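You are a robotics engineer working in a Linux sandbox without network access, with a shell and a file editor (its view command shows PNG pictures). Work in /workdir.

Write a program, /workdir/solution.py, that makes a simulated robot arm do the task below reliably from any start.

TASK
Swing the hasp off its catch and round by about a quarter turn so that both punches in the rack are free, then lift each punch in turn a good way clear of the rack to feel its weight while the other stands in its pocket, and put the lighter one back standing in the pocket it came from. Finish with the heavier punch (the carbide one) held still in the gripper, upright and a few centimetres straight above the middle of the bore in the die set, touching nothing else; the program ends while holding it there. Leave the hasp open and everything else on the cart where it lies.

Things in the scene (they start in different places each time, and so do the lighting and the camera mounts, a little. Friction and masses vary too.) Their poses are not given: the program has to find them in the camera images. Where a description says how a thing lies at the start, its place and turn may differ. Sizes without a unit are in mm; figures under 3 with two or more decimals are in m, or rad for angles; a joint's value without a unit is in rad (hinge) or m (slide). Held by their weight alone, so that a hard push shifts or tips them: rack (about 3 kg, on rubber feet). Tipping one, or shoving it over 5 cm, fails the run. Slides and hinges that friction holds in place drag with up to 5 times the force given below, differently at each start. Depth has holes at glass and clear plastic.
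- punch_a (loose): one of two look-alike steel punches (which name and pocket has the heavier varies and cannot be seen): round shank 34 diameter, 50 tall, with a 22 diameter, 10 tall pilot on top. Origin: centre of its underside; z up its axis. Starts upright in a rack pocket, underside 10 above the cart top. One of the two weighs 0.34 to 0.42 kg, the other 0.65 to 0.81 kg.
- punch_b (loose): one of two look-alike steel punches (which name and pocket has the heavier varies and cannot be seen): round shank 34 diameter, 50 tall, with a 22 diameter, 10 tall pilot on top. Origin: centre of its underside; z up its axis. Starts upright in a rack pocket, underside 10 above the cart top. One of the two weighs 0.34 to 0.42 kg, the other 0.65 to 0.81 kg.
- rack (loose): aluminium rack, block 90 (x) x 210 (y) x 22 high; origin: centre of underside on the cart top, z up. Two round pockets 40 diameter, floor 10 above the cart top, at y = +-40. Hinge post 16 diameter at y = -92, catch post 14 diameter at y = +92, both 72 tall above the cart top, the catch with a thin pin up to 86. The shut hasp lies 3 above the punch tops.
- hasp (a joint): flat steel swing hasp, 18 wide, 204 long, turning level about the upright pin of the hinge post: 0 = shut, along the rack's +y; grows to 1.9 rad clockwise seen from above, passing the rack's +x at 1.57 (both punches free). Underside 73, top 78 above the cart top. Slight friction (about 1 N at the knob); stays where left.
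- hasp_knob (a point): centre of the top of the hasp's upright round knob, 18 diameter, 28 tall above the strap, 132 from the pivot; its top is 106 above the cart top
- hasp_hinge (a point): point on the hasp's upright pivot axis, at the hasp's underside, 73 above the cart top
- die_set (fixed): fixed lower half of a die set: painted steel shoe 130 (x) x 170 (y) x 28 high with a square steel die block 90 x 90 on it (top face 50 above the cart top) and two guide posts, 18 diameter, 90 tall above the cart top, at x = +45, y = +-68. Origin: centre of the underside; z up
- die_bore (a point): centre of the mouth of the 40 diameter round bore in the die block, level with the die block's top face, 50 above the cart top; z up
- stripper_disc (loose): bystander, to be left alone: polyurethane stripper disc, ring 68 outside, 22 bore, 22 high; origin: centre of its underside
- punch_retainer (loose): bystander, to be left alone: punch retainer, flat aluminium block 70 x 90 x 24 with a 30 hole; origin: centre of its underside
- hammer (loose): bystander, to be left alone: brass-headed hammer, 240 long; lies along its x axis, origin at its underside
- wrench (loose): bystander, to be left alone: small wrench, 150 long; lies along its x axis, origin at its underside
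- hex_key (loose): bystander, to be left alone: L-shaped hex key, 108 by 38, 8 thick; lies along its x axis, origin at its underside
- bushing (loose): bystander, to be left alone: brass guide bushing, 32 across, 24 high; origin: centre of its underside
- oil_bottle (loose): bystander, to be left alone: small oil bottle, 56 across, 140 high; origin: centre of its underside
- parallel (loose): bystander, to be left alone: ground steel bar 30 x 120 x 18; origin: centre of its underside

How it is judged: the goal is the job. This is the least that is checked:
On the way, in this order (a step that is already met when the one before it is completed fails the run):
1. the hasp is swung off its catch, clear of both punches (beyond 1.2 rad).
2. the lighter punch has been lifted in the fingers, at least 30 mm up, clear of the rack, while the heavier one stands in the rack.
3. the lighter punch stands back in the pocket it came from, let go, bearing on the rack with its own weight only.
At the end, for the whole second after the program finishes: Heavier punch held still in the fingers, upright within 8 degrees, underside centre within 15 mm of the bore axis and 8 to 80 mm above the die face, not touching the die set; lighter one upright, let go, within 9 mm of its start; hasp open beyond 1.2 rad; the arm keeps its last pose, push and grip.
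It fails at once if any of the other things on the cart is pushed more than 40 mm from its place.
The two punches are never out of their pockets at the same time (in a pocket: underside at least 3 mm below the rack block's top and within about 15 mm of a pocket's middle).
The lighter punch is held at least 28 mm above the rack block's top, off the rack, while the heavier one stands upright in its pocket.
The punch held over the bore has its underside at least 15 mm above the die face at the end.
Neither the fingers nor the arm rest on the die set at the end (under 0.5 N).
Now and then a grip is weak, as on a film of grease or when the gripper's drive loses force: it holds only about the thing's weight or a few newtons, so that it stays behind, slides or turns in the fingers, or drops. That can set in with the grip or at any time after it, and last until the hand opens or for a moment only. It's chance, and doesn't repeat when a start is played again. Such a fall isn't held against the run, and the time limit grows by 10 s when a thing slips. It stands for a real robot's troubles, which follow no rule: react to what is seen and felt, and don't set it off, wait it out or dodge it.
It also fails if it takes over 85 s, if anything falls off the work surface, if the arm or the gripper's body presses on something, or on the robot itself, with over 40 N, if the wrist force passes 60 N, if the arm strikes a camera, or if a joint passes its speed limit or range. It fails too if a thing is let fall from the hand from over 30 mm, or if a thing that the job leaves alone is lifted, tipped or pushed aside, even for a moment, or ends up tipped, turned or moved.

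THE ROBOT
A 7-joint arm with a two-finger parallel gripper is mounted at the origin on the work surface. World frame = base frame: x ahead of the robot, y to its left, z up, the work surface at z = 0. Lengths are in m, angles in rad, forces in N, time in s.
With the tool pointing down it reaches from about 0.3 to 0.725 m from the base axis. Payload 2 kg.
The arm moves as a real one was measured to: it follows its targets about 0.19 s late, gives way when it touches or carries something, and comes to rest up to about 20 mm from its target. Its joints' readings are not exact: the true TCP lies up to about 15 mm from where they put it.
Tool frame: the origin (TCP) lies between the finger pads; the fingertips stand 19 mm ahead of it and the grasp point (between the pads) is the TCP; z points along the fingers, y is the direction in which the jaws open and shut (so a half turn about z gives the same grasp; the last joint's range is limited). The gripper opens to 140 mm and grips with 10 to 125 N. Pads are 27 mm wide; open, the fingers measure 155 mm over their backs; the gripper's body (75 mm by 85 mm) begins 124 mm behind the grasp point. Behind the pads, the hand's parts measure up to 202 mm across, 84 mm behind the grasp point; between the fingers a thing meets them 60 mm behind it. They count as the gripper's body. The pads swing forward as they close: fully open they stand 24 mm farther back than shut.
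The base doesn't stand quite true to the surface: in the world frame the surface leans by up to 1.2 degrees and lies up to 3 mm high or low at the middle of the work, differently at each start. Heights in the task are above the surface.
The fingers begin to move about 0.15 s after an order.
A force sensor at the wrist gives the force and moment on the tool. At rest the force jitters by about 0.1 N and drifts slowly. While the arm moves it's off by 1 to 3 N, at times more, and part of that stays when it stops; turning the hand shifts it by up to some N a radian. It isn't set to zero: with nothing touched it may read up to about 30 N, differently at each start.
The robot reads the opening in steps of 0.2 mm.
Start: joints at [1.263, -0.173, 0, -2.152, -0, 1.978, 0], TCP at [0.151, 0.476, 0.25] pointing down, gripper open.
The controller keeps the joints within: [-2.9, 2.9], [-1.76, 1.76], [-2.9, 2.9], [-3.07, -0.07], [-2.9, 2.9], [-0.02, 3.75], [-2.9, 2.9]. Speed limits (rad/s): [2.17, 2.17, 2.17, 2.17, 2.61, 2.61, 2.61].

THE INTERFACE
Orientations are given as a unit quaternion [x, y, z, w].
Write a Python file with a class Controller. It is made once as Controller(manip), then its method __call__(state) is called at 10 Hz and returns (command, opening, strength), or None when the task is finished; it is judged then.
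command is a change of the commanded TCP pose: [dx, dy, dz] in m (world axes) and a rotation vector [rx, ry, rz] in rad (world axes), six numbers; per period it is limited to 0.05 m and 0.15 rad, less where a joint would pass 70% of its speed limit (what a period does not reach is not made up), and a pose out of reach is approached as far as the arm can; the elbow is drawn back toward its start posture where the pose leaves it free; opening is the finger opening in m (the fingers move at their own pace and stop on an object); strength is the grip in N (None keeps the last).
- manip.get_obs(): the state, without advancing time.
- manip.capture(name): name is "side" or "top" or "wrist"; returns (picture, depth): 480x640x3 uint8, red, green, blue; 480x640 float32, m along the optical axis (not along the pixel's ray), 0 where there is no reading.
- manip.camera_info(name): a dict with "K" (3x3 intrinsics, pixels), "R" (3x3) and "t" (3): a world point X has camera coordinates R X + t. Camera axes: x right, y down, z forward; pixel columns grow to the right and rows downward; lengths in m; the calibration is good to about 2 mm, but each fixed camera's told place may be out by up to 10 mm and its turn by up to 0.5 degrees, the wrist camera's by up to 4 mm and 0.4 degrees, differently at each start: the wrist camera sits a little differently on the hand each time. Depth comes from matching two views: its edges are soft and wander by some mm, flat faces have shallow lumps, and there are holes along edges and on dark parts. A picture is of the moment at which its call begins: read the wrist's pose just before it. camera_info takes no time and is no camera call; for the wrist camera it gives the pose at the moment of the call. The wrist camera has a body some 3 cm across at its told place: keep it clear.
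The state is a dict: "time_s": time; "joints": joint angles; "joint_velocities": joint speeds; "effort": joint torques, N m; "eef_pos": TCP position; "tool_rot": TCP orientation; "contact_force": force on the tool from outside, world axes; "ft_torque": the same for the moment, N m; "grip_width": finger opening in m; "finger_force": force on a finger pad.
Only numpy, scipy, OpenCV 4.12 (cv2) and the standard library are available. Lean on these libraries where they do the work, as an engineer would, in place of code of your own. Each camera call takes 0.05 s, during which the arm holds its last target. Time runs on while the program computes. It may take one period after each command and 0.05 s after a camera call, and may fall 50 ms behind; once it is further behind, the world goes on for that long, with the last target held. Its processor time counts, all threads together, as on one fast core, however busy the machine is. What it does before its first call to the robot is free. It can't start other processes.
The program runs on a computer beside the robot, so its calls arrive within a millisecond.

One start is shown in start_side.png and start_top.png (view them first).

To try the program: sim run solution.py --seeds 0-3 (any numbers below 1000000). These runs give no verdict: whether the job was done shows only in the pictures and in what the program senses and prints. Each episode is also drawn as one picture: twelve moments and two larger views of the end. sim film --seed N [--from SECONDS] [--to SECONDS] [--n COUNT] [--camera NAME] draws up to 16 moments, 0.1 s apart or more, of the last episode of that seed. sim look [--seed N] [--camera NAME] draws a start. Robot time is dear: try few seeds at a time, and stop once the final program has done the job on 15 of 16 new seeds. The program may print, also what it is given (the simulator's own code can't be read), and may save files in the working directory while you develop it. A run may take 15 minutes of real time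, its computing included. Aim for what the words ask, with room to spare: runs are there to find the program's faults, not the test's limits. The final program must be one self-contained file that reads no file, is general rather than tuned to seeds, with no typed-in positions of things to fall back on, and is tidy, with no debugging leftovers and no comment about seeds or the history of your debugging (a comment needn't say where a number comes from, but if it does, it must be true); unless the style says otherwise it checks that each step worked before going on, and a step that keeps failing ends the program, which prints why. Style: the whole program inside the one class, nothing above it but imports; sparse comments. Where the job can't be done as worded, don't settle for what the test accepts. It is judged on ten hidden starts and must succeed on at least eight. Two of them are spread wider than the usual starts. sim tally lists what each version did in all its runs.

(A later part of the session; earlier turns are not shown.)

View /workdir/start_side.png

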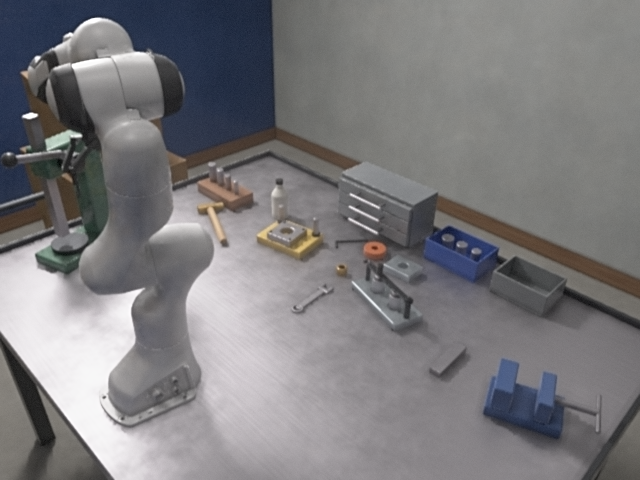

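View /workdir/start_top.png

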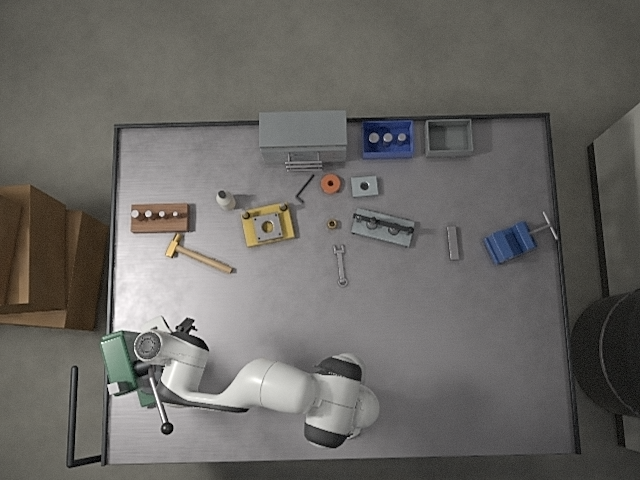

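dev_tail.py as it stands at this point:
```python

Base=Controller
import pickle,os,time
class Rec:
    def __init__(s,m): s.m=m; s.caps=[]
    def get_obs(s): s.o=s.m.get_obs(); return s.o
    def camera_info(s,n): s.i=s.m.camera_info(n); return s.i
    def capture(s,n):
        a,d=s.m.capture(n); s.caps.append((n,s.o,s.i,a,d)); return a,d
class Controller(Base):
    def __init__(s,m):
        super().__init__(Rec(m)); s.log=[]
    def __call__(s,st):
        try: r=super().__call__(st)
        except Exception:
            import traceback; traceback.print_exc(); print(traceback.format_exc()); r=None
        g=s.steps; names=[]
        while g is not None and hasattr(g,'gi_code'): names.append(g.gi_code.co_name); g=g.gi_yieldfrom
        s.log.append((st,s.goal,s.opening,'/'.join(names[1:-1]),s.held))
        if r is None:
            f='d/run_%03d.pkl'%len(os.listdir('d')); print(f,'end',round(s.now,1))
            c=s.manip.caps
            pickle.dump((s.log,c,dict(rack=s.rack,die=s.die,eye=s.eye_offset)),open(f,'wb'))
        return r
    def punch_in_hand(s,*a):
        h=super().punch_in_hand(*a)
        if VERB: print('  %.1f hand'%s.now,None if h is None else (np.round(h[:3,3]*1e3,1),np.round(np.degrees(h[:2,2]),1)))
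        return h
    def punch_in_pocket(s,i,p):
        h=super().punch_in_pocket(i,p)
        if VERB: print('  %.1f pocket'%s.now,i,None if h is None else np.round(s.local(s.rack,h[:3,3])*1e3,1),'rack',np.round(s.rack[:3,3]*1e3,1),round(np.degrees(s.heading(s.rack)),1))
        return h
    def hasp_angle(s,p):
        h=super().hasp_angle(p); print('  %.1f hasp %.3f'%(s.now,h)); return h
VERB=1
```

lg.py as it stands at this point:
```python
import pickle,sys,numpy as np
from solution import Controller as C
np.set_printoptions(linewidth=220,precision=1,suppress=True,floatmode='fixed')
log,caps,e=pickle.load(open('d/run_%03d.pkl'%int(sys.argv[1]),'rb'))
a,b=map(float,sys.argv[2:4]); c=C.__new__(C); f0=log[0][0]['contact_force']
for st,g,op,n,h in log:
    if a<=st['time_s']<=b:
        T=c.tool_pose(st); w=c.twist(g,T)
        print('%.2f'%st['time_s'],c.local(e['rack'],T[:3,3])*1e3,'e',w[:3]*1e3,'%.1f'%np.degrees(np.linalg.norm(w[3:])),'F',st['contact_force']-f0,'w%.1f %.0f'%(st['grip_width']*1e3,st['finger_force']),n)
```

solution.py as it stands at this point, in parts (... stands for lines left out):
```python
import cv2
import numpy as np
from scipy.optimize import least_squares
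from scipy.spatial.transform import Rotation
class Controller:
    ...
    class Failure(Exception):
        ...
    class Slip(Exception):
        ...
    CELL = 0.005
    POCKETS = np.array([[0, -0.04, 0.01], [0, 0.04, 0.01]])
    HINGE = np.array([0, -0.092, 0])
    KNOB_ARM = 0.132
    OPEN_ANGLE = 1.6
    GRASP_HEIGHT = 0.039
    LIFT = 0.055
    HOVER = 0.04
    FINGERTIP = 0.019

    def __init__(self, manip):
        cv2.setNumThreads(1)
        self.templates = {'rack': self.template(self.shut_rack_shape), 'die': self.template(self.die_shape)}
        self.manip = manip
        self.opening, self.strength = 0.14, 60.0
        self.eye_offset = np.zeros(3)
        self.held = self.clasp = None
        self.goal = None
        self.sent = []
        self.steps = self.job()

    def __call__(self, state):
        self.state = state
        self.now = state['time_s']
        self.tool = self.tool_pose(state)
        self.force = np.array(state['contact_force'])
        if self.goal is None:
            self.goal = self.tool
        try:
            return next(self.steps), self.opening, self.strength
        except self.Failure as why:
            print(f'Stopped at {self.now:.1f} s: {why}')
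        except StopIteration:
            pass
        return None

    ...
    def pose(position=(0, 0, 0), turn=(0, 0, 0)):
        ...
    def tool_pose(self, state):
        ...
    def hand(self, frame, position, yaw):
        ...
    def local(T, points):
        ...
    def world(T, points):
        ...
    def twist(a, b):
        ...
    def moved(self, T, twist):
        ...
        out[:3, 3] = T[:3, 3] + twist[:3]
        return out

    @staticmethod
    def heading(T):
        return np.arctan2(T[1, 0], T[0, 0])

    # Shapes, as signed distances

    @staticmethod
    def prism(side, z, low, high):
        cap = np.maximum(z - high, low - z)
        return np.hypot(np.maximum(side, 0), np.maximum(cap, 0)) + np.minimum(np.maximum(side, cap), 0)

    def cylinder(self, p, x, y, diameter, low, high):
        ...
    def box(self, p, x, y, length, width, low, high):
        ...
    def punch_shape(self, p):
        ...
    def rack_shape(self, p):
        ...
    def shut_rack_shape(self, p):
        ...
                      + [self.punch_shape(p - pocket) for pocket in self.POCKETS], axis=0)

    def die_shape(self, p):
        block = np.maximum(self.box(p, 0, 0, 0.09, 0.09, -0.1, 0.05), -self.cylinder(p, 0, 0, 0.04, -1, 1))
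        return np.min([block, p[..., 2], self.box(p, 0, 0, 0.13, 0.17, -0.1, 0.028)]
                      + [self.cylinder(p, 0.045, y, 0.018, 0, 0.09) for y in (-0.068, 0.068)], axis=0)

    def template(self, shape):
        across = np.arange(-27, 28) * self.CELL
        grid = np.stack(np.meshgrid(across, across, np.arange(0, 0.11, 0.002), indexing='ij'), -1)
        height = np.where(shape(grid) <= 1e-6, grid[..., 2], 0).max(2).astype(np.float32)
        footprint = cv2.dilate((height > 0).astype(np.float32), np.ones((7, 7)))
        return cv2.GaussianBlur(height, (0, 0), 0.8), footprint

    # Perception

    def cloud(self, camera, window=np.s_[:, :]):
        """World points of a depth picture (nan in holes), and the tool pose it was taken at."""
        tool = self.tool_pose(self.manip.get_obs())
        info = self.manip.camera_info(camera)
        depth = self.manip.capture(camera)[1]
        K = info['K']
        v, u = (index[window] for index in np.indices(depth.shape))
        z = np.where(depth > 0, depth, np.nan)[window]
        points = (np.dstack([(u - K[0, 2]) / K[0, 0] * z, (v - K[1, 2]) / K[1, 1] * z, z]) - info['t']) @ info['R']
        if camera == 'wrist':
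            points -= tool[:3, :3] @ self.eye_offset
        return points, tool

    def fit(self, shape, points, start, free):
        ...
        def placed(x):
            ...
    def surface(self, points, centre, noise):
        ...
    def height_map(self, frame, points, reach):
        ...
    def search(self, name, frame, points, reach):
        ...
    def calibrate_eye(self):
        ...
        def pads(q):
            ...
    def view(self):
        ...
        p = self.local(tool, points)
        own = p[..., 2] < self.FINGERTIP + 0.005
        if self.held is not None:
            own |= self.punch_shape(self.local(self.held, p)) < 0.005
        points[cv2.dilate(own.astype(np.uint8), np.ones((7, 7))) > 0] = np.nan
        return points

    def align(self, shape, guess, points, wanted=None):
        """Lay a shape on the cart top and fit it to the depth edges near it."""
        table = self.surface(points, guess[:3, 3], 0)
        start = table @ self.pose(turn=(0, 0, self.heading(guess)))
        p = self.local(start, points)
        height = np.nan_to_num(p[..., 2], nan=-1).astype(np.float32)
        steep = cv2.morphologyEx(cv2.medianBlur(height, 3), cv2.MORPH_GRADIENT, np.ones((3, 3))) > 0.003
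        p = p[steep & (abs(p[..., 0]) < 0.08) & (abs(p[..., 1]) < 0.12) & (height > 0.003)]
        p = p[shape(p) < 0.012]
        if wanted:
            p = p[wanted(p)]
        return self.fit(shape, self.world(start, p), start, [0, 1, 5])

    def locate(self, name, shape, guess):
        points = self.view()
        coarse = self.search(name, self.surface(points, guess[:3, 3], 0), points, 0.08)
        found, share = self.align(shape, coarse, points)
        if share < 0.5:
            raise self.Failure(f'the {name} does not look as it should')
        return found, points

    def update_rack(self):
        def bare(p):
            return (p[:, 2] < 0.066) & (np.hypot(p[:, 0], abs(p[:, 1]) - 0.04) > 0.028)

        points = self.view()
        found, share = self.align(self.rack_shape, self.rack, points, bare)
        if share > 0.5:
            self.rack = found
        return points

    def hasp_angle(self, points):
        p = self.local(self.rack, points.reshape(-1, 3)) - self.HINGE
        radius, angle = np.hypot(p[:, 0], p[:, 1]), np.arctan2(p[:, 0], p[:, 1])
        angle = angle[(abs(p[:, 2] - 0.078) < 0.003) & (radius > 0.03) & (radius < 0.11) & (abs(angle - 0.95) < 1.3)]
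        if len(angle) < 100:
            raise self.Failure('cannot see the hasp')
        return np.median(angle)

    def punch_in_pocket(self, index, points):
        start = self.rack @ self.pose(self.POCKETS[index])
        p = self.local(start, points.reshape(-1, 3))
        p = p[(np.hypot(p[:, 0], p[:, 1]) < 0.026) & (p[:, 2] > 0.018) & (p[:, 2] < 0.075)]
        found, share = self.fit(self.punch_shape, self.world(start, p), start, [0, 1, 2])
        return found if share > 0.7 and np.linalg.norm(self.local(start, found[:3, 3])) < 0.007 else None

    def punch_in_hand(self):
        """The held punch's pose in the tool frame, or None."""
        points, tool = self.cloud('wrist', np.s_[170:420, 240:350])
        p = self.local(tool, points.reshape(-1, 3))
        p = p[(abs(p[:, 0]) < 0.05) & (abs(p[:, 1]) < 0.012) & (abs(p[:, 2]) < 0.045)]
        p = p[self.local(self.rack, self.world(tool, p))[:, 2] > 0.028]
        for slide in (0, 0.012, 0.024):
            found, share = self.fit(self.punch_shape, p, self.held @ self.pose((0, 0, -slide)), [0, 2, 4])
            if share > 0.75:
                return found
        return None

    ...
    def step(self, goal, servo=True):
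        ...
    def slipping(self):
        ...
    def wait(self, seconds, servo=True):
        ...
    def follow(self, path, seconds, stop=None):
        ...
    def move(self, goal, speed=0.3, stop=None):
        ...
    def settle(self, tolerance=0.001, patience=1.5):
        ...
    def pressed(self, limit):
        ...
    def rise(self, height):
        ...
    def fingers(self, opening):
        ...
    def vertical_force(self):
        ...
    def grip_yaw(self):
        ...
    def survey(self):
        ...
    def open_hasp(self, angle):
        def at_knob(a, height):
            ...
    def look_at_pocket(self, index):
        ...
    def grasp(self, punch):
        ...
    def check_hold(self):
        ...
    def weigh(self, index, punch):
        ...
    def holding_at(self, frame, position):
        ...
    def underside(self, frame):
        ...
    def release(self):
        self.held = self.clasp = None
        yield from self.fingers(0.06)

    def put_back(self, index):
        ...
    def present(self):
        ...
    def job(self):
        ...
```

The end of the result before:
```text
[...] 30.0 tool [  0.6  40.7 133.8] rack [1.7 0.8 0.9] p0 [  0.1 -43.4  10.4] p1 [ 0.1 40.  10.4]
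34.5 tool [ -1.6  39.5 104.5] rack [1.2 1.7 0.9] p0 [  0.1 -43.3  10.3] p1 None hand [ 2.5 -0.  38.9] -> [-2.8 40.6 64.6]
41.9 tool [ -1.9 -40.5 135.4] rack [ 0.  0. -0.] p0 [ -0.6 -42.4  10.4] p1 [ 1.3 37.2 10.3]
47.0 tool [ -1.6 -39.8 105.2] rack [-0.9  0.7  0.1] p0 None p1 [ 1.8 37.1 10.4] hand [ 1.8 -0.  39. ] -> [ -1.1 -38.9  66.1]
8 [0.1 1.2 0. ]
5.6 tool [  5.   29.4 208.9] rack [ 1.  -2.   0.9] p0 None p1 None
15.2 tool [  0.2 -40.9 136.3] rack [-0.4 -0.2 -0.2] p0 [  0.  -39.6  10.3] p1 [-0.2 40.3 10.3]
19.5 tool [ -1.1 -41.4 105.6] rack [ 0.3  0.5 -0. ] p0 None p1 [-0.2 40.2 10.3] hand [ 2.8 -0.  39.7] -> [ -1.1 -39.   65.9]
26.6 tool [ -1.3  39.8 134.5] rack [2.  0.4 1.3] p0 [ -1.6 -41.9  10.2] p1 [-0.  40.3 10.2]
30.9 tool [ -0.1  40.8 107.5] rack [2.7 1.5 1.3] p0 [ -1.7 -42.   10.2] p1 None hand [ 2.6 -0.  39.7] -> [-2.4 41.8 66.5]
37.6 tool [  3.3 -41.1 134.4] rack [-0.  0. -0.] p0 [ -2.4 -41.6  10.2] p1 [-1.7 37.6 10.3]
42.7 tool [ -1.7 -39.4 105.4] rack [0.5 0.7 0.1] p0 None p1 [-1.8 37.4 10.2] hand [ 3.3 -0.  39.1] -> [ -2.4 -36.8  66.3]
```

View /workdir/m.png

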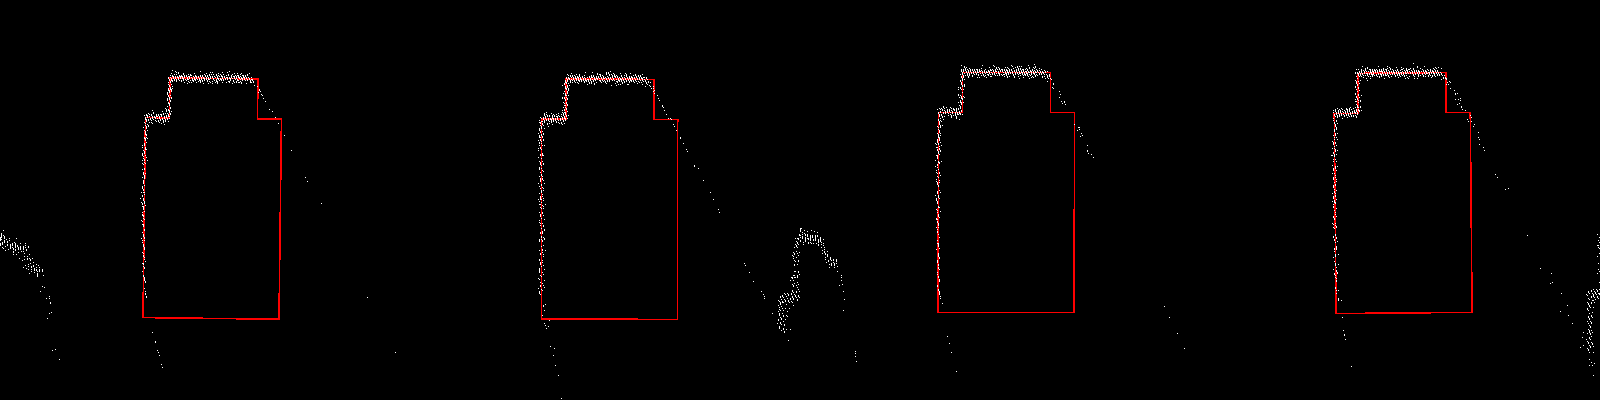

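```bash
cd /workdir; python3 lg.py 6 9.5 14 | awk 'NR%2'; cp solution.py v1.py; python3 - <<'E'
s=open('solution.py').read()
head=s[:s.index("    def update_rack")]
head=head.replace('''    FINGERTIP = 0.019
''','''    FINGERTIP = 0.019
    CARRY = 0.105
    # Modified Denavit-Hartenberg rows: a, d, alpha in quarter turns.
    LINKS = ((0, 0.333, 0), (0, 0, -1), (0, 0.316, 1), (0.0825, 0, 1), (-0.0825, 0.384, -1), (0, 0, 1), (0.088, 0, 1))
    JOINT_RANGE = np.array([[-2.7, -1.6, -2.7, -2.8, -2.7, 0.2, -2.7], [2.7, 1.6, 2.7, -0.6, 2.7, 3.55, 2.7]])
''').replace("0.14, 60.0","0.14, 40.0")
head=head.replace("""        self.held = self.clasp = None
        self.goal = None
""","""        self.goal = self.held = self.firm_hold = None
        self.surroundings = {}
""")
head=head.replace("""            self.goal = self.tool
""","""            self.goal, self.posture = self.tool, np.array(state['joints'])
""")
head=head.replace('''    # Shapes, as''','''    def coordinates(self, tool):
        """Position, lean and yaw of the hand; the yaw is counted from the arm's bearing, as the wrist turns."""
        lean = Rotation.align_vectors([-tool[:3, 2]], [[0, 0, 1]])[0].as_rotvec()
        bearing = np.arctan2(tool[1, 3], tool[0, 3])
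        yaw = self.heading(self.pose(turn=(0, 0, -bearing)) @ self.pose(turn=-lean) @ tool)
        return np.r_[tool[:3, 3], lean[:2], bearing + yaw]

    def line(self, start, goal):
        a, b = self.coordinates(start), self.coordinates(goal)

        def path(share):
            c = a + share * (b - a)
            return self.hand(self.pose(c[:3], (c[3], c[4], 0)), (0, 0, 0), c[5])

        return path, np.linalg.norm((b - a)[:3]), np.linalg.norm((b - a)[3:])

    def link_frames(self, joints):
        frames = [np.eye(4)]
        for (a, d, alpha), q in zip(self.LINKS, joints):
            ca, sa, c, s = np.cos(alpha * np.pi / 2), np.sin(alpha * np.pi / 2), np.cos(q), np.sin(q)
            frames.append(frames[-1] @ [[c, -s, 0, a], [s * ca, c * ca, -sa, -sa * d],
                                        [s * sa, c * sa, ca, ca * d], [0, 0, 0, 1]])
        return np.array(frames[1:])

    def reachable(self, route):
        """Whether the arm can pass through these tool poses without nearing a joint limit."""
        joints, start = np.array(self.state['joints']), self.tool
        mount = np.linalg.inv(self.link_frames(joints)[-1]) @ self.tool
        for goal in route:
            path, length, angle = self.line(start, goal)
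            for share in [*np.linspace(0, 1, 3 + int(length / 0.04 + angle / 0.12)), 1, 1]:
                frames = self.link_frames(joints)
                tool, axes = frames[-1] @ mount, frames[:, :3, 2]
                J = np.c_[np.cross(axes, tool[:3, 3] - frames[:, :3, 3]), axes].T
                error, pull = self.twist(tool, path(share)), 0.05 * (self.posture - joints)
                joints = joints + pull + np.linalg.pinv(J) @ (error - J @ pull)
                if (joints < self.JOINT_RANGE[0]).any() or (joints > self.JOINT_RANGE[1]).any():
                    return False
            start = goal
        return True

    # Shapes, as''')
head=head.replace('''    def template(''','''    def hand_shape(self, p):
        """The hand in the tool frame, opened to let a punch in."""
        return np.min([self.box(p, 0, 0, 0.027, 0.072, -0.05, self.FINGERTIP),
                       self.box(p, 0, 0, 0.04, 0.135, -0.13, -0.04),
                       self.box(p, 0, 0, 0.085, 0.12, -0.2, -0.11),
                       self.box(p, -0.02, 0, 0.16, 0.14, -0.42, -0.18)], axis=0)

    def scenery(self, points):
        """Distance to the cart top, the rack, the hasp and the die set."""
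        rack = self.local(self.rack, points)
        hasp = self.local(self.pose(self.HINGE, (0, 0, -self.hasp)), rack)
        return np.min([self.rack_shape(rack), self.die_shape(self.local(self.die, points)),
                       self.cylinder(rack, 0, 0.092, 0.008, 0, 0.086), self.box(hasp, 0, 0.1, 0.026, 0.23, 0.07, 0.086),
                       self.cylinder(hasp, 0, self.KNOB_ARM, 0.018, 0.073, 0.106)], axis=0)

    def template(''')
head=head.replace("""        p = p[shape(p) < 0.012]
        if wanted:
            p = p[wanted(p)]
""","""        p = p[(shape(p) < 0.012) & wanted(p)]
""").replace("wanted=None","wanted=lambda p: True")
head=head.replace("""    def cloud(self, camera, window=np.s_[:, :]):""","""    def cloud(self, camera, window=np.s_[0:480, 0:640]):""").replace("""        v, u = (index[window] for index in np.indices(depth.shape))
        z = np.where(depth > 0, depth, np.nan)[window]""","""        v, u = np.ogrid[window]
        z = np.where(depth[window] > 0, depth[window], np.nan)""")
tail='''    def refresh(self, name):
        """Take a wrist view and refit the rack or die set, as the arm's reading error changes with its pose."""
        def bare(p):
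            return name == 'die' or (p[:, 2] < 0.066) & (np.hypot(p[:, 0], abs(p[:, 1]) - 0.04) > 0.028)

        points = self.view()
        found, share = self.align(getattr(self, name + '_shape'), getattr(self, name), points, bare)
        if share > 0.5:
            setattr(self, name, found)
        return points

    def hasp_angle(self, points):
        p = self.local(self.rack, points.reshape(-1, 3)) - self.HINGE
        radius, angle = np.hypot(p[:, 0], p[:, 1]), np.arctan2(p[:, 0], p[:, 1])
        angle = angle[(abs(p[:, 2] - 0.078) < 0.003) & (radius > 0.02) & (radius < 0.11) & (abs(angle - 0.95) < 1.3)]
        if len(angle) < 50:
            raise self.Failure('cannot see the hasp')
        return np.median(angle)

    def punch_in_pocket(self, index, points):
        start = self.rack @ self.pose(self.POCKETS[index])
        p = self.local(start, points.reshape(-1, 3))
        p = p[(np.hypot(p[:, 0], p[:, 1]) < 0.026) & (p[:, 2] > 0.018) & (p[:, 2] < 0.075)]
        found, share = self.fit(self.punch_shape, self.world(start, p), start, [0, 1, 2])
        return found if share > 0.7 and np.linalg.norm(self.local(start, found[:3, 3])) < 0.006 else None

    def punch_in_hand(self):
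        """The held punch's pose in the tool frame, or None."""
        points, tool = self.cloud('wrist', np.s_[170:420:2, 240:350:2])
        p = self.local(tool, points.reshape(-1, 3))
        p = p[(abs(p[:, 1]) < 0.012) & (np.linalg.norm(p, axis=1) < 0.08) & (p[:, 2] > -0.045)]
        p = p[self.scenery(self.world(tool, p)) > 0.006]
        for slide in (0, 0.01, 0.02):
            start = self.held @ self.pose((0, 0, -slide))
            near = p[self.punch_shape(self.local(start, p)) < 0.012]
            found, share = self.fit(self.punch_shape, near, start, [0, 2, 4])
            if share > 0.75:
                return found
        return None

    def height_at_start(self, points):
        cell = self.local(self.table, np.nan_to_num(points) - self.top_error)[..., :2] / self.CELL
        cell = np.clip(np.round(cell).astype(int) + len(self.start_map) // 2, 0, len(self.start_map) - 1)
        return self.start_map[cell[..., 0], cell[..., 1]]

    def on_fixture(self, points, margin):
        return ((self.box(self.local(self.rack, points), 0, 0, 0.09, 0.21, -1, 1) < margin)
                | (self.box(self.local(self.die, points), 0, 0, 0.13, 0.17, -1, 1) < margin))

    def top_map(self, points):
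        return cv2.dilate(cv2.medianBlur(self.height_map(self.table, points, 0.7)[0], 3), np.ones((3, 3)))

    def stray_from_above(self):
        """Where the top camera sees something punch-sized that was not there at the start, or None."""
        height = self.top_map(self.cloud('top')[0])
        cells = (np.stack([*np.indices(height.shape), np.zeros(height.shape)], -1)
                 - [len(height) // 2, len(height) // 2, 0]) * self.CELL
        places = self.world(self.table, cells) + self.top_error
        strap = self.scenery(places + [0, 0, 0.078]) < 0.015
        tall = cv2.dilate((np.maximum(height, self.start_map) > 0.1).astype(np.uint8), np.ones((7, 7))) > 0
        new = (height > self.start_map + 0.018) & (height > 0.022) & ~strap & ~tall
        _, labels, stats, _ = cv2.connectedComponentsWithStats(new.astype(np.uint8))
        areas = stats[1:, cv2.CC_STAT_AREA]
        return places[labels == 1 + areas.argmax()].mean(0) if areas.max(initial=0) > 30 else None

    def stray_punch(self, index, points, table):
        """The pose of a punch that is not standing in its pocket, or None."""
        p = points[::2, ::2]
        height = self.local(table, p)[..., 2]
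        other = self.local(self.rack, p) - self.POCKETS[1 - index]
        new = self.on_fixture(p, 0.005) | (height > self.height_at_start(p) + 0.01)
        new &= (height > 0.012) & (height < 0.12) & (self.scenery(p) > 0.005) & (self.punch_shape(other) > 0.008)
        new = cv2.morphologyEx(new.astype(np.uint8), cv2.MORPH_OPEN, np.ones((2, 2)), anchor=(0, 0)) & new
        _, labels, stats, _ = cv2.connectedComponentsWithStats(new)
        turns = [np.zeros(3)] + [lean * np.array([np.cos(a), np.sin(a), 0])
                                 for lean in (0.8, 1.57) for a in np.arange(6) * np.pi / 3]
        for label in 1 + np.argsort(-stats[1:, cv2.CC_STAT_AREA])[:3]:
            blob = p[labels == label]
            if len(blob) < 100:
                break
            blob = blob[::1 + len(blob) // 300]
            centre = np.median(blob, axis=0) - [0, 0, 0.014]
            fits = [self.fit(self.punch_shape, blob, self.pose(centre, turn) @ self.pose((0, 0, -0.033)),
                             [0, 1, 2, 3, 4])[0] for turn in turns]
            fits = [T for T in fits if self.scenery(self.world(T, np.array([[0, 0, 0], [0, 0, 0.06]]))).min() > -0.005]
            shares = [np.mean(abs(self.punch_shape(self.local(T, blob))) < 0.0015) for T in fits]
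            if max(shares, default=0) > 0.65:
                return fits[np.argmax(shares)]
        return None

    def refit_punch(self, punch, points, table):
        p = points.reshape(-1, 3)
        p = p[self.punch_shape(self.local(punch, p)) < 0.015]
        p = p[(self.local(table, p)[:, 2] > 0.012) & (self.scenery(p) > 0.005)]
        found, share = self.fit(self.punch_shape, p, punch, [0, 1, 2, 3, 4])
        if share < 0.6:
            raise self.Slip('the punch is not where it was seen')
        return found

    def obstacles(self, points, punch):
        """Thinned-out points of a view, without one punch."""
        own = (self.punch_shape(self.local(punch, points)) < 0.005).astype(np.uint8)
        p = np.where(cv2.dilate(own, np.ones((5, 5)))[..., None], np.nan, points)[::3, ::3].reshape(-1, 3)
        distance = np.linalg.norm(p - punch[:3, 3], axis=1)
        return p[(distance < 0.1) | (distance < 0.4) & (p[:, 2] > 0.06)]

    # Motion

    def step(self, goal, servo=True):
        """One period: pass on the goal's change and trim the error that earlier commands will not remove."""
        command = self.twist(self.goal, goal)
        if servo:
            error = self.twist(self.tool, self.goal)
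            for when, sent in self.sent:
                error -= sent * np.interp(self.now - when, [0.1, 0.2, 0.3, 0.4], [0.95, 0.72, 0.28, 0])
            command[:3] += np.clip(0.7 * error[:3], -0.003, 0.003)
            # Chasing small turn errors against the wrist's friction would disturb the position.
            command[3:] += np.clip(0.4 * (error[3:] - np.clip(error[3:], -0.012, 0.012)), -0.01, 0.01)
        self.goal = goal
        self.sent = self.sent[-3:] + [(self.manip.get_obs()['time_s'], command)]
        yield command
        if self.held is not None:
            self.watch_grip()

    def watch_grip(self):
        """Track the punch in the fingers; raises Slip when it first moves there and when it is gone."""
        self.last_place = self.world(self.tool @ self.held, np.array([0, 0, 0.03]))
        width = self.state['grip_width']
        if width < 0.01:
            self.held = self.firm_hold = None
            raise self.Slip('the punch fell out of the fingers')
        found = self.punch_in_hand()
        if found is not None:
            self.held = found
        elif width < 0.025:
            self.held = self.pose((0, 0, self.FINGERTIP + 0.053), (np.pi, 0, 0))
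        if self.firm_hold is not None:
            change = self.twist(self.firm_hold, self.held)
            if np.linalg.norm(change[:3]) > 0.003 or np.linalg.norm(change[3:]) > 0.08:
                self.firm_hold = None
                raise self.Slip('the punch slid in the fingers')

    def wait(self, seconds, servo=True):
        end = self.now + seconds
        while self.now < end - 0.01:
            yield from self.step(self.goal, servo)

    def follow(self, path, seconds, stop=None):
        """Run along path(0..1); returns False if stop() cut it short."""
        share = 0
        while share < 1:
            share = min(1, share + self.period() / seconds)
            yield from self.step(path(share * share * (3 - 2 * share)))
            if stop and stop():
                yield from self.step(self.tool, False)
                return False
        return True

    def period(self):
        return 0.1 if self.held is None else 0.15

    def move(self, goal, speed=0.3, stop=None):
        path, length, angle = self.line(self.goal, goal)
        seconds = max(1.5 * length / speed, 0.15 * angle / 0.12 * self.period() / 0.1, np.sqrt(5 * length), 0.2)
        return (yield from self.follow(path, seconds, stop))

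    def settle(self, tolerance, patience=1.2):
        end, calm = self.now + patience, 0
        while self.now < end and calm < 2:
            yield from self.step(self.goal)
            error = self.twist(self.tool, self.goal)
            calm = calm + 1 if np.linalg.norm(error[:3]) < tolerance and np.linalg.norm(error[3:]) < 0.025 else 0
        if np.linalg.norm(self.twist(self.tool, self.goal)[:3]) > 0.025:
            raise self.Failure('the arm does not reach its goal')

    def pressed(self, limit):
        rest = self.force
        return lambda: np.linalg.norm(self.force - rest) > limit

    def raised(self, tool, height):
        shortfall = max(0, height - self.local(self.rack, tool[:3, 3])[2])
        return self.pose(self.rack[:3, 2] * shortfall) @ tool

    def rise(self, height, speed=0.3):
        goal = self.raised(self.goal, height)
        if not np.allclose(goal, self.goal, atol=0.002):
            yield from self.move(goal, speed)

    def fingers(self, opening):
        self.opening = opening
        yield from self.wait(0.3, False)
        for _ in range(10):
            width = self.state['grip_width']
            yield from self.wait(0.1, False)
            if abs(self.state['grip_width'] - width) < 0.0005:
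                break

    def vertical_force(self):
        readings = []
        for _ in range(4):
            yield from self.wait(0.1, False)
            readings.append(self.force[2])
        return np.median(readings)

    # Survey and hasp

    def grip_yaw(self):
        """Jaws across the rack, the way round that leaves the wrist room to follow the hasp."""
        bearing = np.arctan2(self.rack[1, 3], self.rack[0, 3])
        return np.pi / 2 if np.sin(self.heading(self.rack) - bearing - 0.7) < 0 else -np.pi / 2

    def survey(self):
        self.calibrate_eye()
        points = self.cloud('top')[0]
        self.table = self.surface(points, np.array([0.45, 0]), 0.012)
        self.start_map = self.top_map(points)
        self.rack, die = (self.search(name, self.table, points, 0.5) for name in ('rack', 'die'))
        rough = self.rack[:3, 3] + die[:3, 3]
        yield from self.move(self.hand(np.eye(4), die[:3, 3] + [0.02, 0, 0.22], 0.6), 0.4)
        yield from self.settle(0.006)
        self.die, self.surroundings['die'] = self.locate('die', self.die_shape, die)
        yield from self.move(self.hand(self.rack, (0, 0, 0.2), self.grip_yaw()), 0.4)
        yield from self.settle(0.005)
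        self.rack, points = self.locate('rack', self.shut_rack_shape, self.rack)
        p = self.local(self.rack, points.reshape(-1, 3))
        knob = p[(abs(p[:, 2] - 0.103) < 0.008) & (abs(p[:, 0]) < 0.025) & (abs(p[:, 1]) < 0.06)]
        if len(knob) < 50:
            raise self.Failure('cannot see the knob of the hasp')
        if np.median(knob[:, 1]) < 0:
            self.rack = self.rack @ self.pose(turn=(0, 0, np.pi))
        self.hasp = self.hasp_angle(self.refresh('rack'))
        self.top_error = (self.rack[:3, 3] + self.die[:3, 3] - rough) / 2
        self.yaw = self.grip_yaw()

    def at_knob(self, angle, height):
        """Hand astride the knob; it leans where the knob is beyond the upright hand's reach."""
        place = self.HINGE + [self.KNOB_ARM * np.sin(angle), self.KNOB_ARM * np.cos(angle), height]
        tool = self.hand(self.rack, place, self.yaw - angle)
        radius = np.hypot(*tool[:2, 3])
        lean = np.clip((radius - 0.71) / 0.4, 0, 0.3)
        return self.moved(tool, lean * np.array([0, 0, 0.012, tool[1, 3] / radius, -tool[0, 3] / radius, 0]))

    def open_hasp(self):
        for _ in range(3):
            self.opening = 0.05
            yield from self.move(self.at_knob(self.hasp, 0.14))
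            yield from self.settle(0.005)
            if (yield from self.move(self.at_knob(self.hasp, 0.104), 0.08, self.pressed(12))):
                # The pads cage the knob, so that it can slide and turn between them.
                yield from self.fingers(0.024)
                yield from self.follow(lambda s: self.at_knob(self.hasp + s * (self.OPEN_ANGLE - self.hasp), 0.104),
                                       2.8, self.pressed(20))
                yield from self.wait(0.3, False)
                yield from self.fingers(0.045)
            yield from self.rise(0.155)
            points = yield from self.look_at_pocket(0)
            self.hasp = self.hasp_angle(points)
            if self.hasp > 1.4:
                self.surroundings['rack'] = points
                return points
        raise self.Failure('the hasp does not swing open')

    # Punches

    def look_at_pocket(self, index):
        self.opening = 0.075
        yield from self.move(self.hand(self.rack, self.POCKETS[index] + [0, 0, 0.125], self.yaw))
        yield from self.settle(0.005)
        return self.refresh('rack')

    def grasp(self, punch, tool):
        """Grip a punch, whose y axis lies along the jaws, and ease it off its support."""
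        self.opening = 0.055
        if not (yield from self.move(tool, 0.12, self.pressed(12))):
            raise self.Slip('the fingers met something on the way to the punch')
        yield from self.settle(0.0015, 0.8)
        self.unloaded = yield from self.vertical_force()
        yield from self.fingers(0)
        self.held = np.linalg.inv(tool) @ punch
        self.held = self.firm_hold = self.punch_in_hand() if 0.027 < self.state['grip_width'] < 0.04 else None
        if self.held is None:
            raise self.Slip('the fingers missed the punch')
        yield from self.move(self.pose(self.rack[:3, 2] * 0.012) @ self.goal, 0.03)
        yield from self.wait(0.15)

    def weight(self):
        yield from self.settle(0.004)
        return self.unloaded - (yield from self.vertical_force())

    def holding_at(self, frame, position, yaw=None):
        """Tool pose that stands the held punch upright at a position."""
        if yaw is None:
            yaw = self.heading(np.linalg.inv(frame) @ self.goal @ self.held)
        return frame @ self.pose(position, (0, 0, yaw)) @ np.linalg.inv(self.held)

    def underside(self, frame, tool):
        return self.local(frame, (tool @ self.held)[:3, 3])

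    def weigh(self, index, punch):
        punch = punch @ self.pose(turn=(0, 0, self.yaw))
        self.last_place = punch[:3, 3]
        yield from self.grasp(punch, self.hand(punch, (0, 0, self.GRASP_HEIGHT), 0))
        yield from self.move(self.holding_at(self.rack, self.POCKETS[index] + [0, 0, self.LIFT]), 0.08)
        weight = yield from self.weight()
        if self.underside(self.rack, self.tool)[2] < self.POCKETS[index][2] + self.LIFT - 0.01:
            raise self.Slip('the punch did not come clear of the rack')
        return weight

    def carry(self, frame, place, yaw=None):
        over = self.holding_at(frame, (place[0], place[1], self.CARRY), yaw)
        yield from self.rise(self.local(self.rack, over[:3, 3])[2] - 0.005)
        yield from self.move(over, 0.35)
        yield from self.settle(0.008, 0.6)

    def lower(self, name, seat):
        """Lower the punch in one steady motion until something takes its weight; True if that is the seat."""
        checkpoints, touches = [0.06, 0.026], 0
        while touches < 2:
            frame = getattr(self, name)
            gap = self.underside(frame, self.tool)[2] - seat[2]
            height = self.underside(frame, self.goal)[2]
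            if height < seat[2] - 0.012 or self.firm_hold is None and gap < 0.003:
                break
            if checkpoints and gap < checkpoints[0] and self.firm_hold is not None:
                checkpoints.pop(0)
                self.refresh(name)
            speed = np.interp(gap, [0.004, 0.016, 0.035], [0.011, 0.022, 0.035 if self.firm_hold is not None else 0.07])
            touches = touches + 1 if self.force[2] > self.unloaded + 0.7 else 0
            target = self.holding_at(getattr(self, name), (*seat[:2], height - (0 if touches else speed * self.period())))
            limit = np.array([0.012] * 3 + [0.08] * 3)
            yield from self.step(self.moved(self.goal, np.clip(self.twist(self.goal, target), -limit, limit)), not touches)
        return self.underside(getattr(self, name), self.tool)[2] < seat[2] + 0.006

    def set_down(self, name, seat):
        if np.hypot(*(self.underside(getattr(self, name), self.tool) - seat)[:2]) > 0.02:
            yield from self.carry(getattr(self, name), seat)
        for nudge in ((0, 0), (0, 0), (1, 0), (-1, 0), (0, 1), (0, -1)):
            aim = seat + 0.003 * np.array([*nudge, 0])
            if (yield from self.lower(name, aim)):
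                break
            yield from self.move(self.pose(self.rack[:3, 2] * 0.016) @ self.tool, 0.05)
        else:
            raise self.Failure(f'the punch does not go into the {name}')
        self.held = self.firm_hold = None
        yield from self.withdraw()

    def withdraw(self):
        yield from self.fingers(0.055)
        height = self.local(self.rack, self.goal[:3, 3])[2]
        if height < 0.115:
            yield from self.move(self.goal @ self.pose((0, 0, -min(0.07, 0.12 - height))))
        yield from self.rise(0.115)

    def rescue(self, index):
        """After a slip: stand the punch in its pocket or the bore, whichever is nearer, and let go."""
        yield from self.step(self.tool, False)
        if self.held is None:
            yield from self.withdraw()
            return
        self.firm_hold = None
        seats = [('rack', self.POCKETS[index]), ('die', np.array([0, 0, 0.028]))]
        if self.underside_is_supported():
            self.held = None
            yield from self.withdraw()
            return
        yield from self.set_down(*min(seats, key=lambda s: np.linalg.norm(
            (self.underside(getattr(self, s[0]), self.tool) - s[1])[:2])))

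    def underside_is_supported(self):
        rim = np.array([[0.015 * np.cos(a), 0.015 * np.sin(a), 0] for a in np.arange(8) * np.pi / 4])
        return self.scenery(self.world(self.tool @ self.held, rim) - 0.004 * self.rack[:3, 2]).min() < 0

    def find_stray(self, index):
        place = self.last_place
        for _ in range(4):
            self.opening = 0.14
            bearing = np.arctan2(place[1], place[0])
            radius = np.clip(np.hypot(*place[:2]) + 0.04, 0.36, 0.68)
            yield from self.rise(0.15)
            yield from self.move(self.hand(self.pose(turn=(0, 0, bearing)), (radius, 0, 0.2), 0), 0.4)
            yield from self.settle(0.006)
            nearest = min(('rack', 'die'), key=lambda name: np.linalg.norm(getattr(self, name)[:3, 3] - place))
            points = self.refresh(nearest)
            table = self.surface(points, place, 0)
            punch = self.stray_punch(index, points, table)
            if punch is not None:
                return self.refit_punch(punch, points, table), points, nearest
            place = self.stray_from_above()
            if place is None:
                place = (self.die if nearest == 'rack' else self.rack)[:3, 3]
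        raise self.Failure('cannot find the fallen punch')

    def plan_retrieval(self, punch, points, name, place):
        """A grasp from which the punch can be stood at a place: punch frame, tool pose and yaw there."""
        frame, axis = getattr(self, name), punch[:3, 2]
        near = self.obstacles(points, punch)
        there = self.obstacles(self.surroundings[name], frame @ self.pose(place))
        uppermost = np.arctan2(punch[2, 1], punch[2, 0])
        options = []
        for tilt in np.radians([0, 20, 35, 45, 55]):
            for spin in np.radians([-15, 0, 15] if tilt else range(0, 180, 20)):
                spun = punch @ self.pose(turn=(0, 0, uppermost + spin))
                for height in (self.GRASP_HEIGHT, self.GRASP_HEIGHT + 0.008):
                    for flip in (0, np.pi):
                        tool = self.hand(spun @ self.pose((0.012 * tilt, 0, height), (0, tilt, 0)), (0, 0, 0), flip)
                        lean = np.arccos(-tool[2, 2])
                        room = self.hand_shape(self.local(tool, near)).min()
                        if lean < 1.1 and room > 0.002:
                            cost = (lean ** 2 + tilt ** 2 + 0.05 * abs(self.line(self.goal, tool)[2])
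                                    + 20 * height - 40 * min(room, 0.006))
                            options.append((cost, spun, tool))
        for _, spun, tool in sorted(options, key=lambda option: option[0])[:24]:
            route = [tool @ self.pose((0, 0, -0.07)), tool, self.raised(tool, 0.15)]
            if not self.reachable(route):
                continue
            grip = np.linalg.inv(spun) @ tool
            ends = [(yaw, frame @ self.pose(place, (0, 0, yaw)) @ grip) for yaw in np.radians(range(0, 360, 20))]
            for yaw, end in sorted(ends, key=lambda e: self.line(tool, e[1])[2]):
                if (self.hand_shape(self.local(end, there)).min() > 0.002
                        and self.reachable(route + [self.raised(end, 0.15), end])):
                    return spun, tool, yaw
        raise self.Failure('the fallen punch lies where the hand cannot take it')

    def retrieve(self, index, name, place):
        """Pick up a stray punch and bring it upright over a place."""
        punch, points, nearest = yield from self.find_stray(index)
        self.last_place = punch[:3, 3]
        punch, tool, yaw = self.plan_retrieval(punch, points, name, place)
        grip = np.linalg.inv(punch) @ tool
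        self.opening = 0.075
        standoff = tool @ self.pose((0, 0, -0.075))
        yield from self.move(self.raised(standoff, 0.14))
        yield from self.move(standoff)
        yield from self.settle(0.004)
        points = self.refresh(nearest)
        seen = self.refit_punch(punch, points, self.surface(points, punch[:3, 3], 0))
        turn = Rotation.align_vectors([seen[:3, 2]], [punch[:3, 2]])[0].as_rotvec()
        punch = self.moved(punch, np.r_[seen[:3, 3] - punch[:3, 3], turn])
        yield from self.grasp(punch, punch @ grip)
        yield from self.rise(0.15, 0.15)
        weight = yield from self.weight()
        yield from self.carry(getattr(self, name), place, yaw)
        self.unloaded = weight + (yield from self.vertical_force())
        self.refresh(name)

    def present(self):
        spot = np.array([0, 0, 0.05 + self.HOVER])
        for _ in range(3):
            self.refresh('die')
            yield from self.move(self.holding_at(self.die, spot), 0.06)
            yield from self.settle(0.003)
            yield from self.wait(0.45, False)
            upright = (self.tool @ self.held)[:3, 2] @ self.die[:3, 2] > np.cos(0.06)
            if upright and np.linalg.norm(self.underside(self.die, self.tool) - spot) < 0.006:
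                return
        raise self.Failure('the punch does not come to rest over the bore')

    def job(self):
        yield from self.survey()
        points = yield from self.open_hasp()
        weights, index, slipped = [None, None], 0, False

        def chosen():
            return None not in weights and weights[index] > weights[1 - index]

        for _ in range(12):
            try:
                if slipped:
                    slipped = False
                    yield from self.rescue(index)
                following = weights.index(None) if None in weights else int(np.argmax(weights))
                if points is None and np.linalg.norm(self.last_place - self.rack[:3, 3]) < 0.16:
                    points = yield from self.look_at_pocket(following)
                standing = [points is not None and self.punch_in_pocket(i, points) for i in (0, 1)]
                points = None
                if isinstance(standing[index], np.ndarray):
                    if standing[following] is None:
                        raise self.Failure('a punch is missing from the rack')
                    index = following
                    weights[index] = yield from self.weigh(index, standing[index])
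                    print(f'Punch {index} weighs {weights[index]:.1f} N')
                    if None not in weights and abs(weights[0] - weights[1]) < 1.5:
                        weights[1 - index] = None
                    if chosen():
                        yield from self.carry(self.die, (0, 0))
                elif chosen():
                    yield from self.retrieve(index, 'die', (0, 0, 0.05 + self.HOVER))
                else:
                    yield from self.retrieve(index, 'rack', self.POCKETS[index])
                if chosen():
                    yield from self.present()
                    return
                yield from self.set_down('rack', self.POCKETS[index])
            except self.Slip as why:
                print(f'At {self.now:.1f} s: {why}')
                slipped, points = True, None
        raise self.Failure('the punches keep slipping or weigh alike')
'''
open('solution.py','w').write(head+tail)
d=open('dev_tail.py').read()
a=d.index("    def punch_in_hand"); b=d.index("    def punch_in_pocket")
d=d[:a]+'''    def punch_in_hand(s):
        h=super().punch_in_hand()
        if h is None: print('  %.1f hand None'%s.now)
        elif s.firm_hold is not None: s.manip.caps.pop()
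        return h
    def lower(s,n,seat):
        r=yield from super().lower(n,seat)
        print('  %.1f lowered'%s.now,r,np.round(1e3*(s.underside(getattr(s,n),s.tool)-seat),1)); return r
    def present(s):
        yield from super().present()
        print('  DONE',np.round(1e3*s.underside(s.die,s.tool),1),np.round(np.degrees((s.tool@s.held)[:2,2]-s.die[:2,2]),1))
    def stray_punch(s,i,p,t):
        t0=time.process_time(); h=super().stray_punch(i,p,t)
        print('  %.1f stray'%s.now,None if h is None else (np.round(h[:3,3]*1e3),np.round(h[:3,2],2)),round(time.process_time()-t0,2)); return h
    def plan_retrieval(s,*a):
        t0=time.process_time(); r=super().plan_retrieval(*a)
        print('  plan lean %.0f tilt %.0f yaw %.0f'%(np.degrees(np.arccos(-r[1][2,2])),np.degrees(np.arccos(np.clip(-r[1][:3,2]@r[0][:3,2],-1,1))),np.degrees(r[2])),round(time.process_time()-t0,2)); return r
'''+d[b:]
d=d.replace("if VERB: print('  %.1f pocket'%s.now,i,None if h is None else np.round(s.local(s.rack,h[:3,3])*1e3,1),'rack',np.round(s.rack[:3,3]*1e3,1),round(np.degrees(s.heading(s.rack)),1))","print('  %.1f pocket'%s.now,i,None if h is None else np.round((s.local(s.rack,h[:3,3])-s.POCKETS[i])*1e3,1),*(['rack',np.round(s.rack[:3,3]*1e3,1),round(np.degrees(s.heading(s.rack)),1)] if i else []),end='\\n' if i else '')")
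d=d.replace("eye=s.eye_offset)","eye=s.eye_offset,all={k:v for k,v in s.__dict__.items() if k in('table','start_map','top_error','hasp','posture','surroundings','yaw')})")
open('dev_tail.py','w').write(d)
s=open('lg.py').read().replace("st['finger_force']),n)","st['finger_force']),'' if h is None else (h[:3,3]*1e3).round(1),'' if h is None else '%.1f'%np.degrees(h[0,2]),n)")
open('lg.py','w').write(s)
E
cat solution.py dev_tail.py > dev.py; sim run dev.py --seeds 4,8,9,10
```

```text
9.58 [  7.9  37.0 101.1] e [-15.1   4.5  -2.5] 6.9 F [ 0.2 -0.1  0.4] w24.0 0 open_hasp/follow
9.78 [ 14.2  36.5 104.4] e [-22.4   9.1   0.7] 9.7 F [-1.2  0.0 -0.2] w24.0 1 open_hasp/follow
9.98 [ 26.9  34.5 104.9] e [-25.4  14.1   1.0] 11.9 F [-1.4 -0.9  0.6] w24.0 1 open_hasp/follow
10.18 [ 44.0  29.2 104.7] e [-25.0  18.5   0.7] 13.5 F [-1.1  2.1  0.2] w24.0 1 open_hasp/follow
10.38 [ 62.7  20.1 104.5] e [-22.4  22.1   0.5] 14.5 F [-0.4  2.2 -0.8] w24.0 1 open_hasp/follow
10.58 [ 80.3   7.7 104.2] e [-19.0  25.1   0.1] 14.8 F [-0.4  0.8 -1.0] w24.0 1 open_hasp/follow
10.78 [ 95.6  -7.7 103.9] e [-15.0  26.9  -0.4] 14.6 F [-1.2  0.4 -0.7] w24.0 1 open_hasp/follow
10.98 [108.6 -24.6 103.5] e [-10.1  27.4  -0.8] 13.9 F [-0.3  2.2  0.2] w24.0 1 open_hasp/follow
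11.18 [119.7 -41.2 103.0] e [-4.0 26.7 -1.3] 12.6 F [-1.3  0.1 -0.3] w24.0 1 open_hasp/follow
11.38 [127.9 -58.0 102.6] e [ 1.4 23.3 -1.6] 10.8 F [-2.4  2.7 -0.2] w24.0 1 open_hasp/follow
11.58 [132.9 -74.2 102.4] e [ 4.6 17.1 -1.7] 8.4 F [-0.5  1.6 -1.2] w24.0 1 open_hasp/follow
11.78 [135.5 -87.6 102.3] e [ 5.6  9.1 -1.6] 5.5 F [-0.1  1.4 -0.1] w24.0 1 open_hasp/follow
11.98 [135.8 -95.0 102.3] e [ 4.7  2.6 -1.4] 2.5 F [ 1.5  1.2 -0.3] w24.0 1 open_hasp/wait
12.18 [135.6 -95.9 102.2] e [ 4.3  1.7 -1.5] 1.3 F [0.8 1.2 0.4] w24.0 0 open_hasp/wait
12.38 [135.5 -95.8 101.8] e [ 4.2  1.8 -1.9] 0.9 F [0.5 0.5 0.5] w24.0 0 open_hasp/fingers/wait
12.58 [135.4 -95.4 101.4] e [ 4.2  2.2 -2.3] 0.6 F [ 0.5  0.8 -0.1] w45.0 0 open_hasp/fingers/wait
12.78 [135.3 -95.1 101.1] e [  4.1   2.0 -20.3] 0.6 F [0.5 0.9 0.1] w45.0 0 open_hasp/rise/move/follow
12.98 [136.9 -97.7 107.5] e [  5.1  -1.4 -41.5] 0.6 F [ 1.1  0.2 -0.5] w45.0 0 open_hasp/rise/move/follow
13.18 [135.5 -98.6 135.5] e [  3.5  -1.5 -19.1] 0.7 F [ 1.2  0.8 -0.2] w45.0 0 open_hasp/rise/move/follow
13.38 [135.1 -98.7 158.7] e [ 6.5 -3.2  4.7] 2.3 F [-0.7  1.7  1.1] w45.0 0 open_hasp/look_at_pocket/move/follow
13.58 [133.7 -99.5 156.3] e [13.9 -9.8  4.0] 8.8 F [ 0.1  0.9 -0.0] w74.7 0 open_hasp/look_at_pocket/move/follow
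13.78 [130.7 -98.3 148.6] e [ 24.5 -17.3  -1.4] 14.8 F [-0.1  0.1 -0.4] w75.1 0 open_hasp/look_at_pocket/move/follow
13.98 [119.3 -92.7 149.7] e [ 30.6 -20.4   2.5] 18.7 F [0.4 1.4 1.2] w75.1 0 open_hasp/look_at_pocket/move/follow
seed 4: ran (35.54 s, 0.34 s of it while the program computed)
  peaks (forces smoothed over 0.04 s; joint_speed as a share of its limit): {'wrist_N': 8.31, 'joint_speed': 0.47}
  printed:
      5.4 hasp 0.051
      14.3 hasp 1.600
      14.3 pocket 0 [-0.2  0.1  0.4]  14.3 pocket 1 [0.  0.5 0.3] rack [ 601.7 -222.7    3.3] -11.2
    Punch 0 weighs 4.0 N
      21.9 lowered True [ 1.7 -0.4  0.2]
      24.3 pocket 0 [ 2.8 -1.9  0.4]  24.3 pocket 1 [-0.1  0.1  0.3] rack [ 604.5 -222.     5. ] -11.0
    Punch 1 weighs 6.9 N
      DONE [ 0.3 -0.9 89.8] [-0.   0.8]
    d/run_010.pkl end 34.2
seed 8: ran (54.08 s, 0.33 s of it while the program computed)
  peaks (forces smoothed over 0.04 s; joint_speed as a share of its limit): {'wrist_N': 8.99, 'joint_speed': 0.69}
  printed:
      4.3 hasp 0.029
      16.5 hasp 1.571
      16.5 pocket 0 [ 0.1 -0.3  0.2]  16.5 pocket 1 [-0.7 -0.2  0.3] rack [ 440.6 -274.9    4.9] 9.2
    Punch 0 weighs 7.4 N
      24.6 lowered True [ 1.6 -1.5 -0. ]
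      27.7 pocket 0 [ 1.5 -2.   0.3]  27.7 pocket 1 [ 0.  -0.4  0.2] rack [ 443.1 -273.9    6.5] 9.4
    Punch 1 weighs 4.2 N
      35.7 lowered True [ 1.5 -0.9  0.2]
      37.9 pocket 0 [ 1.4 -2.3  0.2]  37.9 pocket 1 [ 2.  -2.7  0.3] rack [ 441.  -274.5    5. ] 9.3
    At 41.1 s: the punch slid in the fingers
      42.9 pocket 0 [-1.9 -1.   0.2]  42.9 pocket 1 [ 2.1 -2.5  0.3] rack [ 440.8 -274.7    5. ] 9.4
    Punch 0 weighs 7.5 N
      DONE [ 0.9  0.7 89.2] [ 0.5 -0.3]
    d/run_013.pkl end 52.7
seed 9: ran (37.38 s, 0.33 s of it while the program computed)
  peaks (forces smoothed over 0.04 s; joint_speed as a share of its limit): {'wrist_N': 7.93, 'joint_speed': 0.43}
  printed:
      7.0 hasp 0.041
      16.1 hasp 1.587
      16.1 pocket 0 [-0.2 -0.   0.3]  16.1 pocket 1 [-0.   0.1  0.2] rack [413.3 287.    3.3] 23.0
    Punch 0 weighs 4.4 N
      24.3 lowered True [ 2.9  0.9 -0. ]
      26.6 pocket 0 [3.4 0.3 0.3]  26.6 pocket 1 [-0.1  0.1  0.1] rack [414.5 289.1   4.9] 22.9
    Punch 1 weighs 6.7 N
      DONE [-0.1  0.3 89.6] [ 0.9 -0.3]
    d/run_012.pkl end 36.0
seed 10: ran (37.66 s, 0.31 s of it while the program computed)
  peaks (forces smoothed over 0.04 s; joint_speed as a share of its limit): {'wrist_N': 8.14, 'joint_speed': 0.59}
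  printed:
      6.5 hasp 0.052
      15.4 hasp 1.621
      15.4 pocket 0 [-0.5  0.3  0.3]  15.4 pocket 1 [-0.6  0.3  0.4] rack [ 5.753e+02 -3.316e+02 -4.000e-01] -2.0
    Punch 0 weighs 4.4 N
      23.2 lowered True [ 2.  -1.5  0.2]
      26.3 pocket 0 [ 2.4 -3.2  0.3]  26.3 pocket 1 [-0.2 -0.   0.4] rack [ 577.3 -330.6    1.6] -2.1
    Punch 1 weighs 6.6 N
      DONE [ 0.9  0.1 88.2] [0.7 0.1]
    d/run_011.pkl end 36.3
seed 4 drawn, picture: /workdir/pics/film_14_4.png
seed 8 drawn, picture: /workdir/pics/film_14_8.png
seed 9 drawn, picture: /workdir/pics/film_14_9.png
seed 10 drawn, picture: /workdir/pics/film_14_10.png
4 run
```

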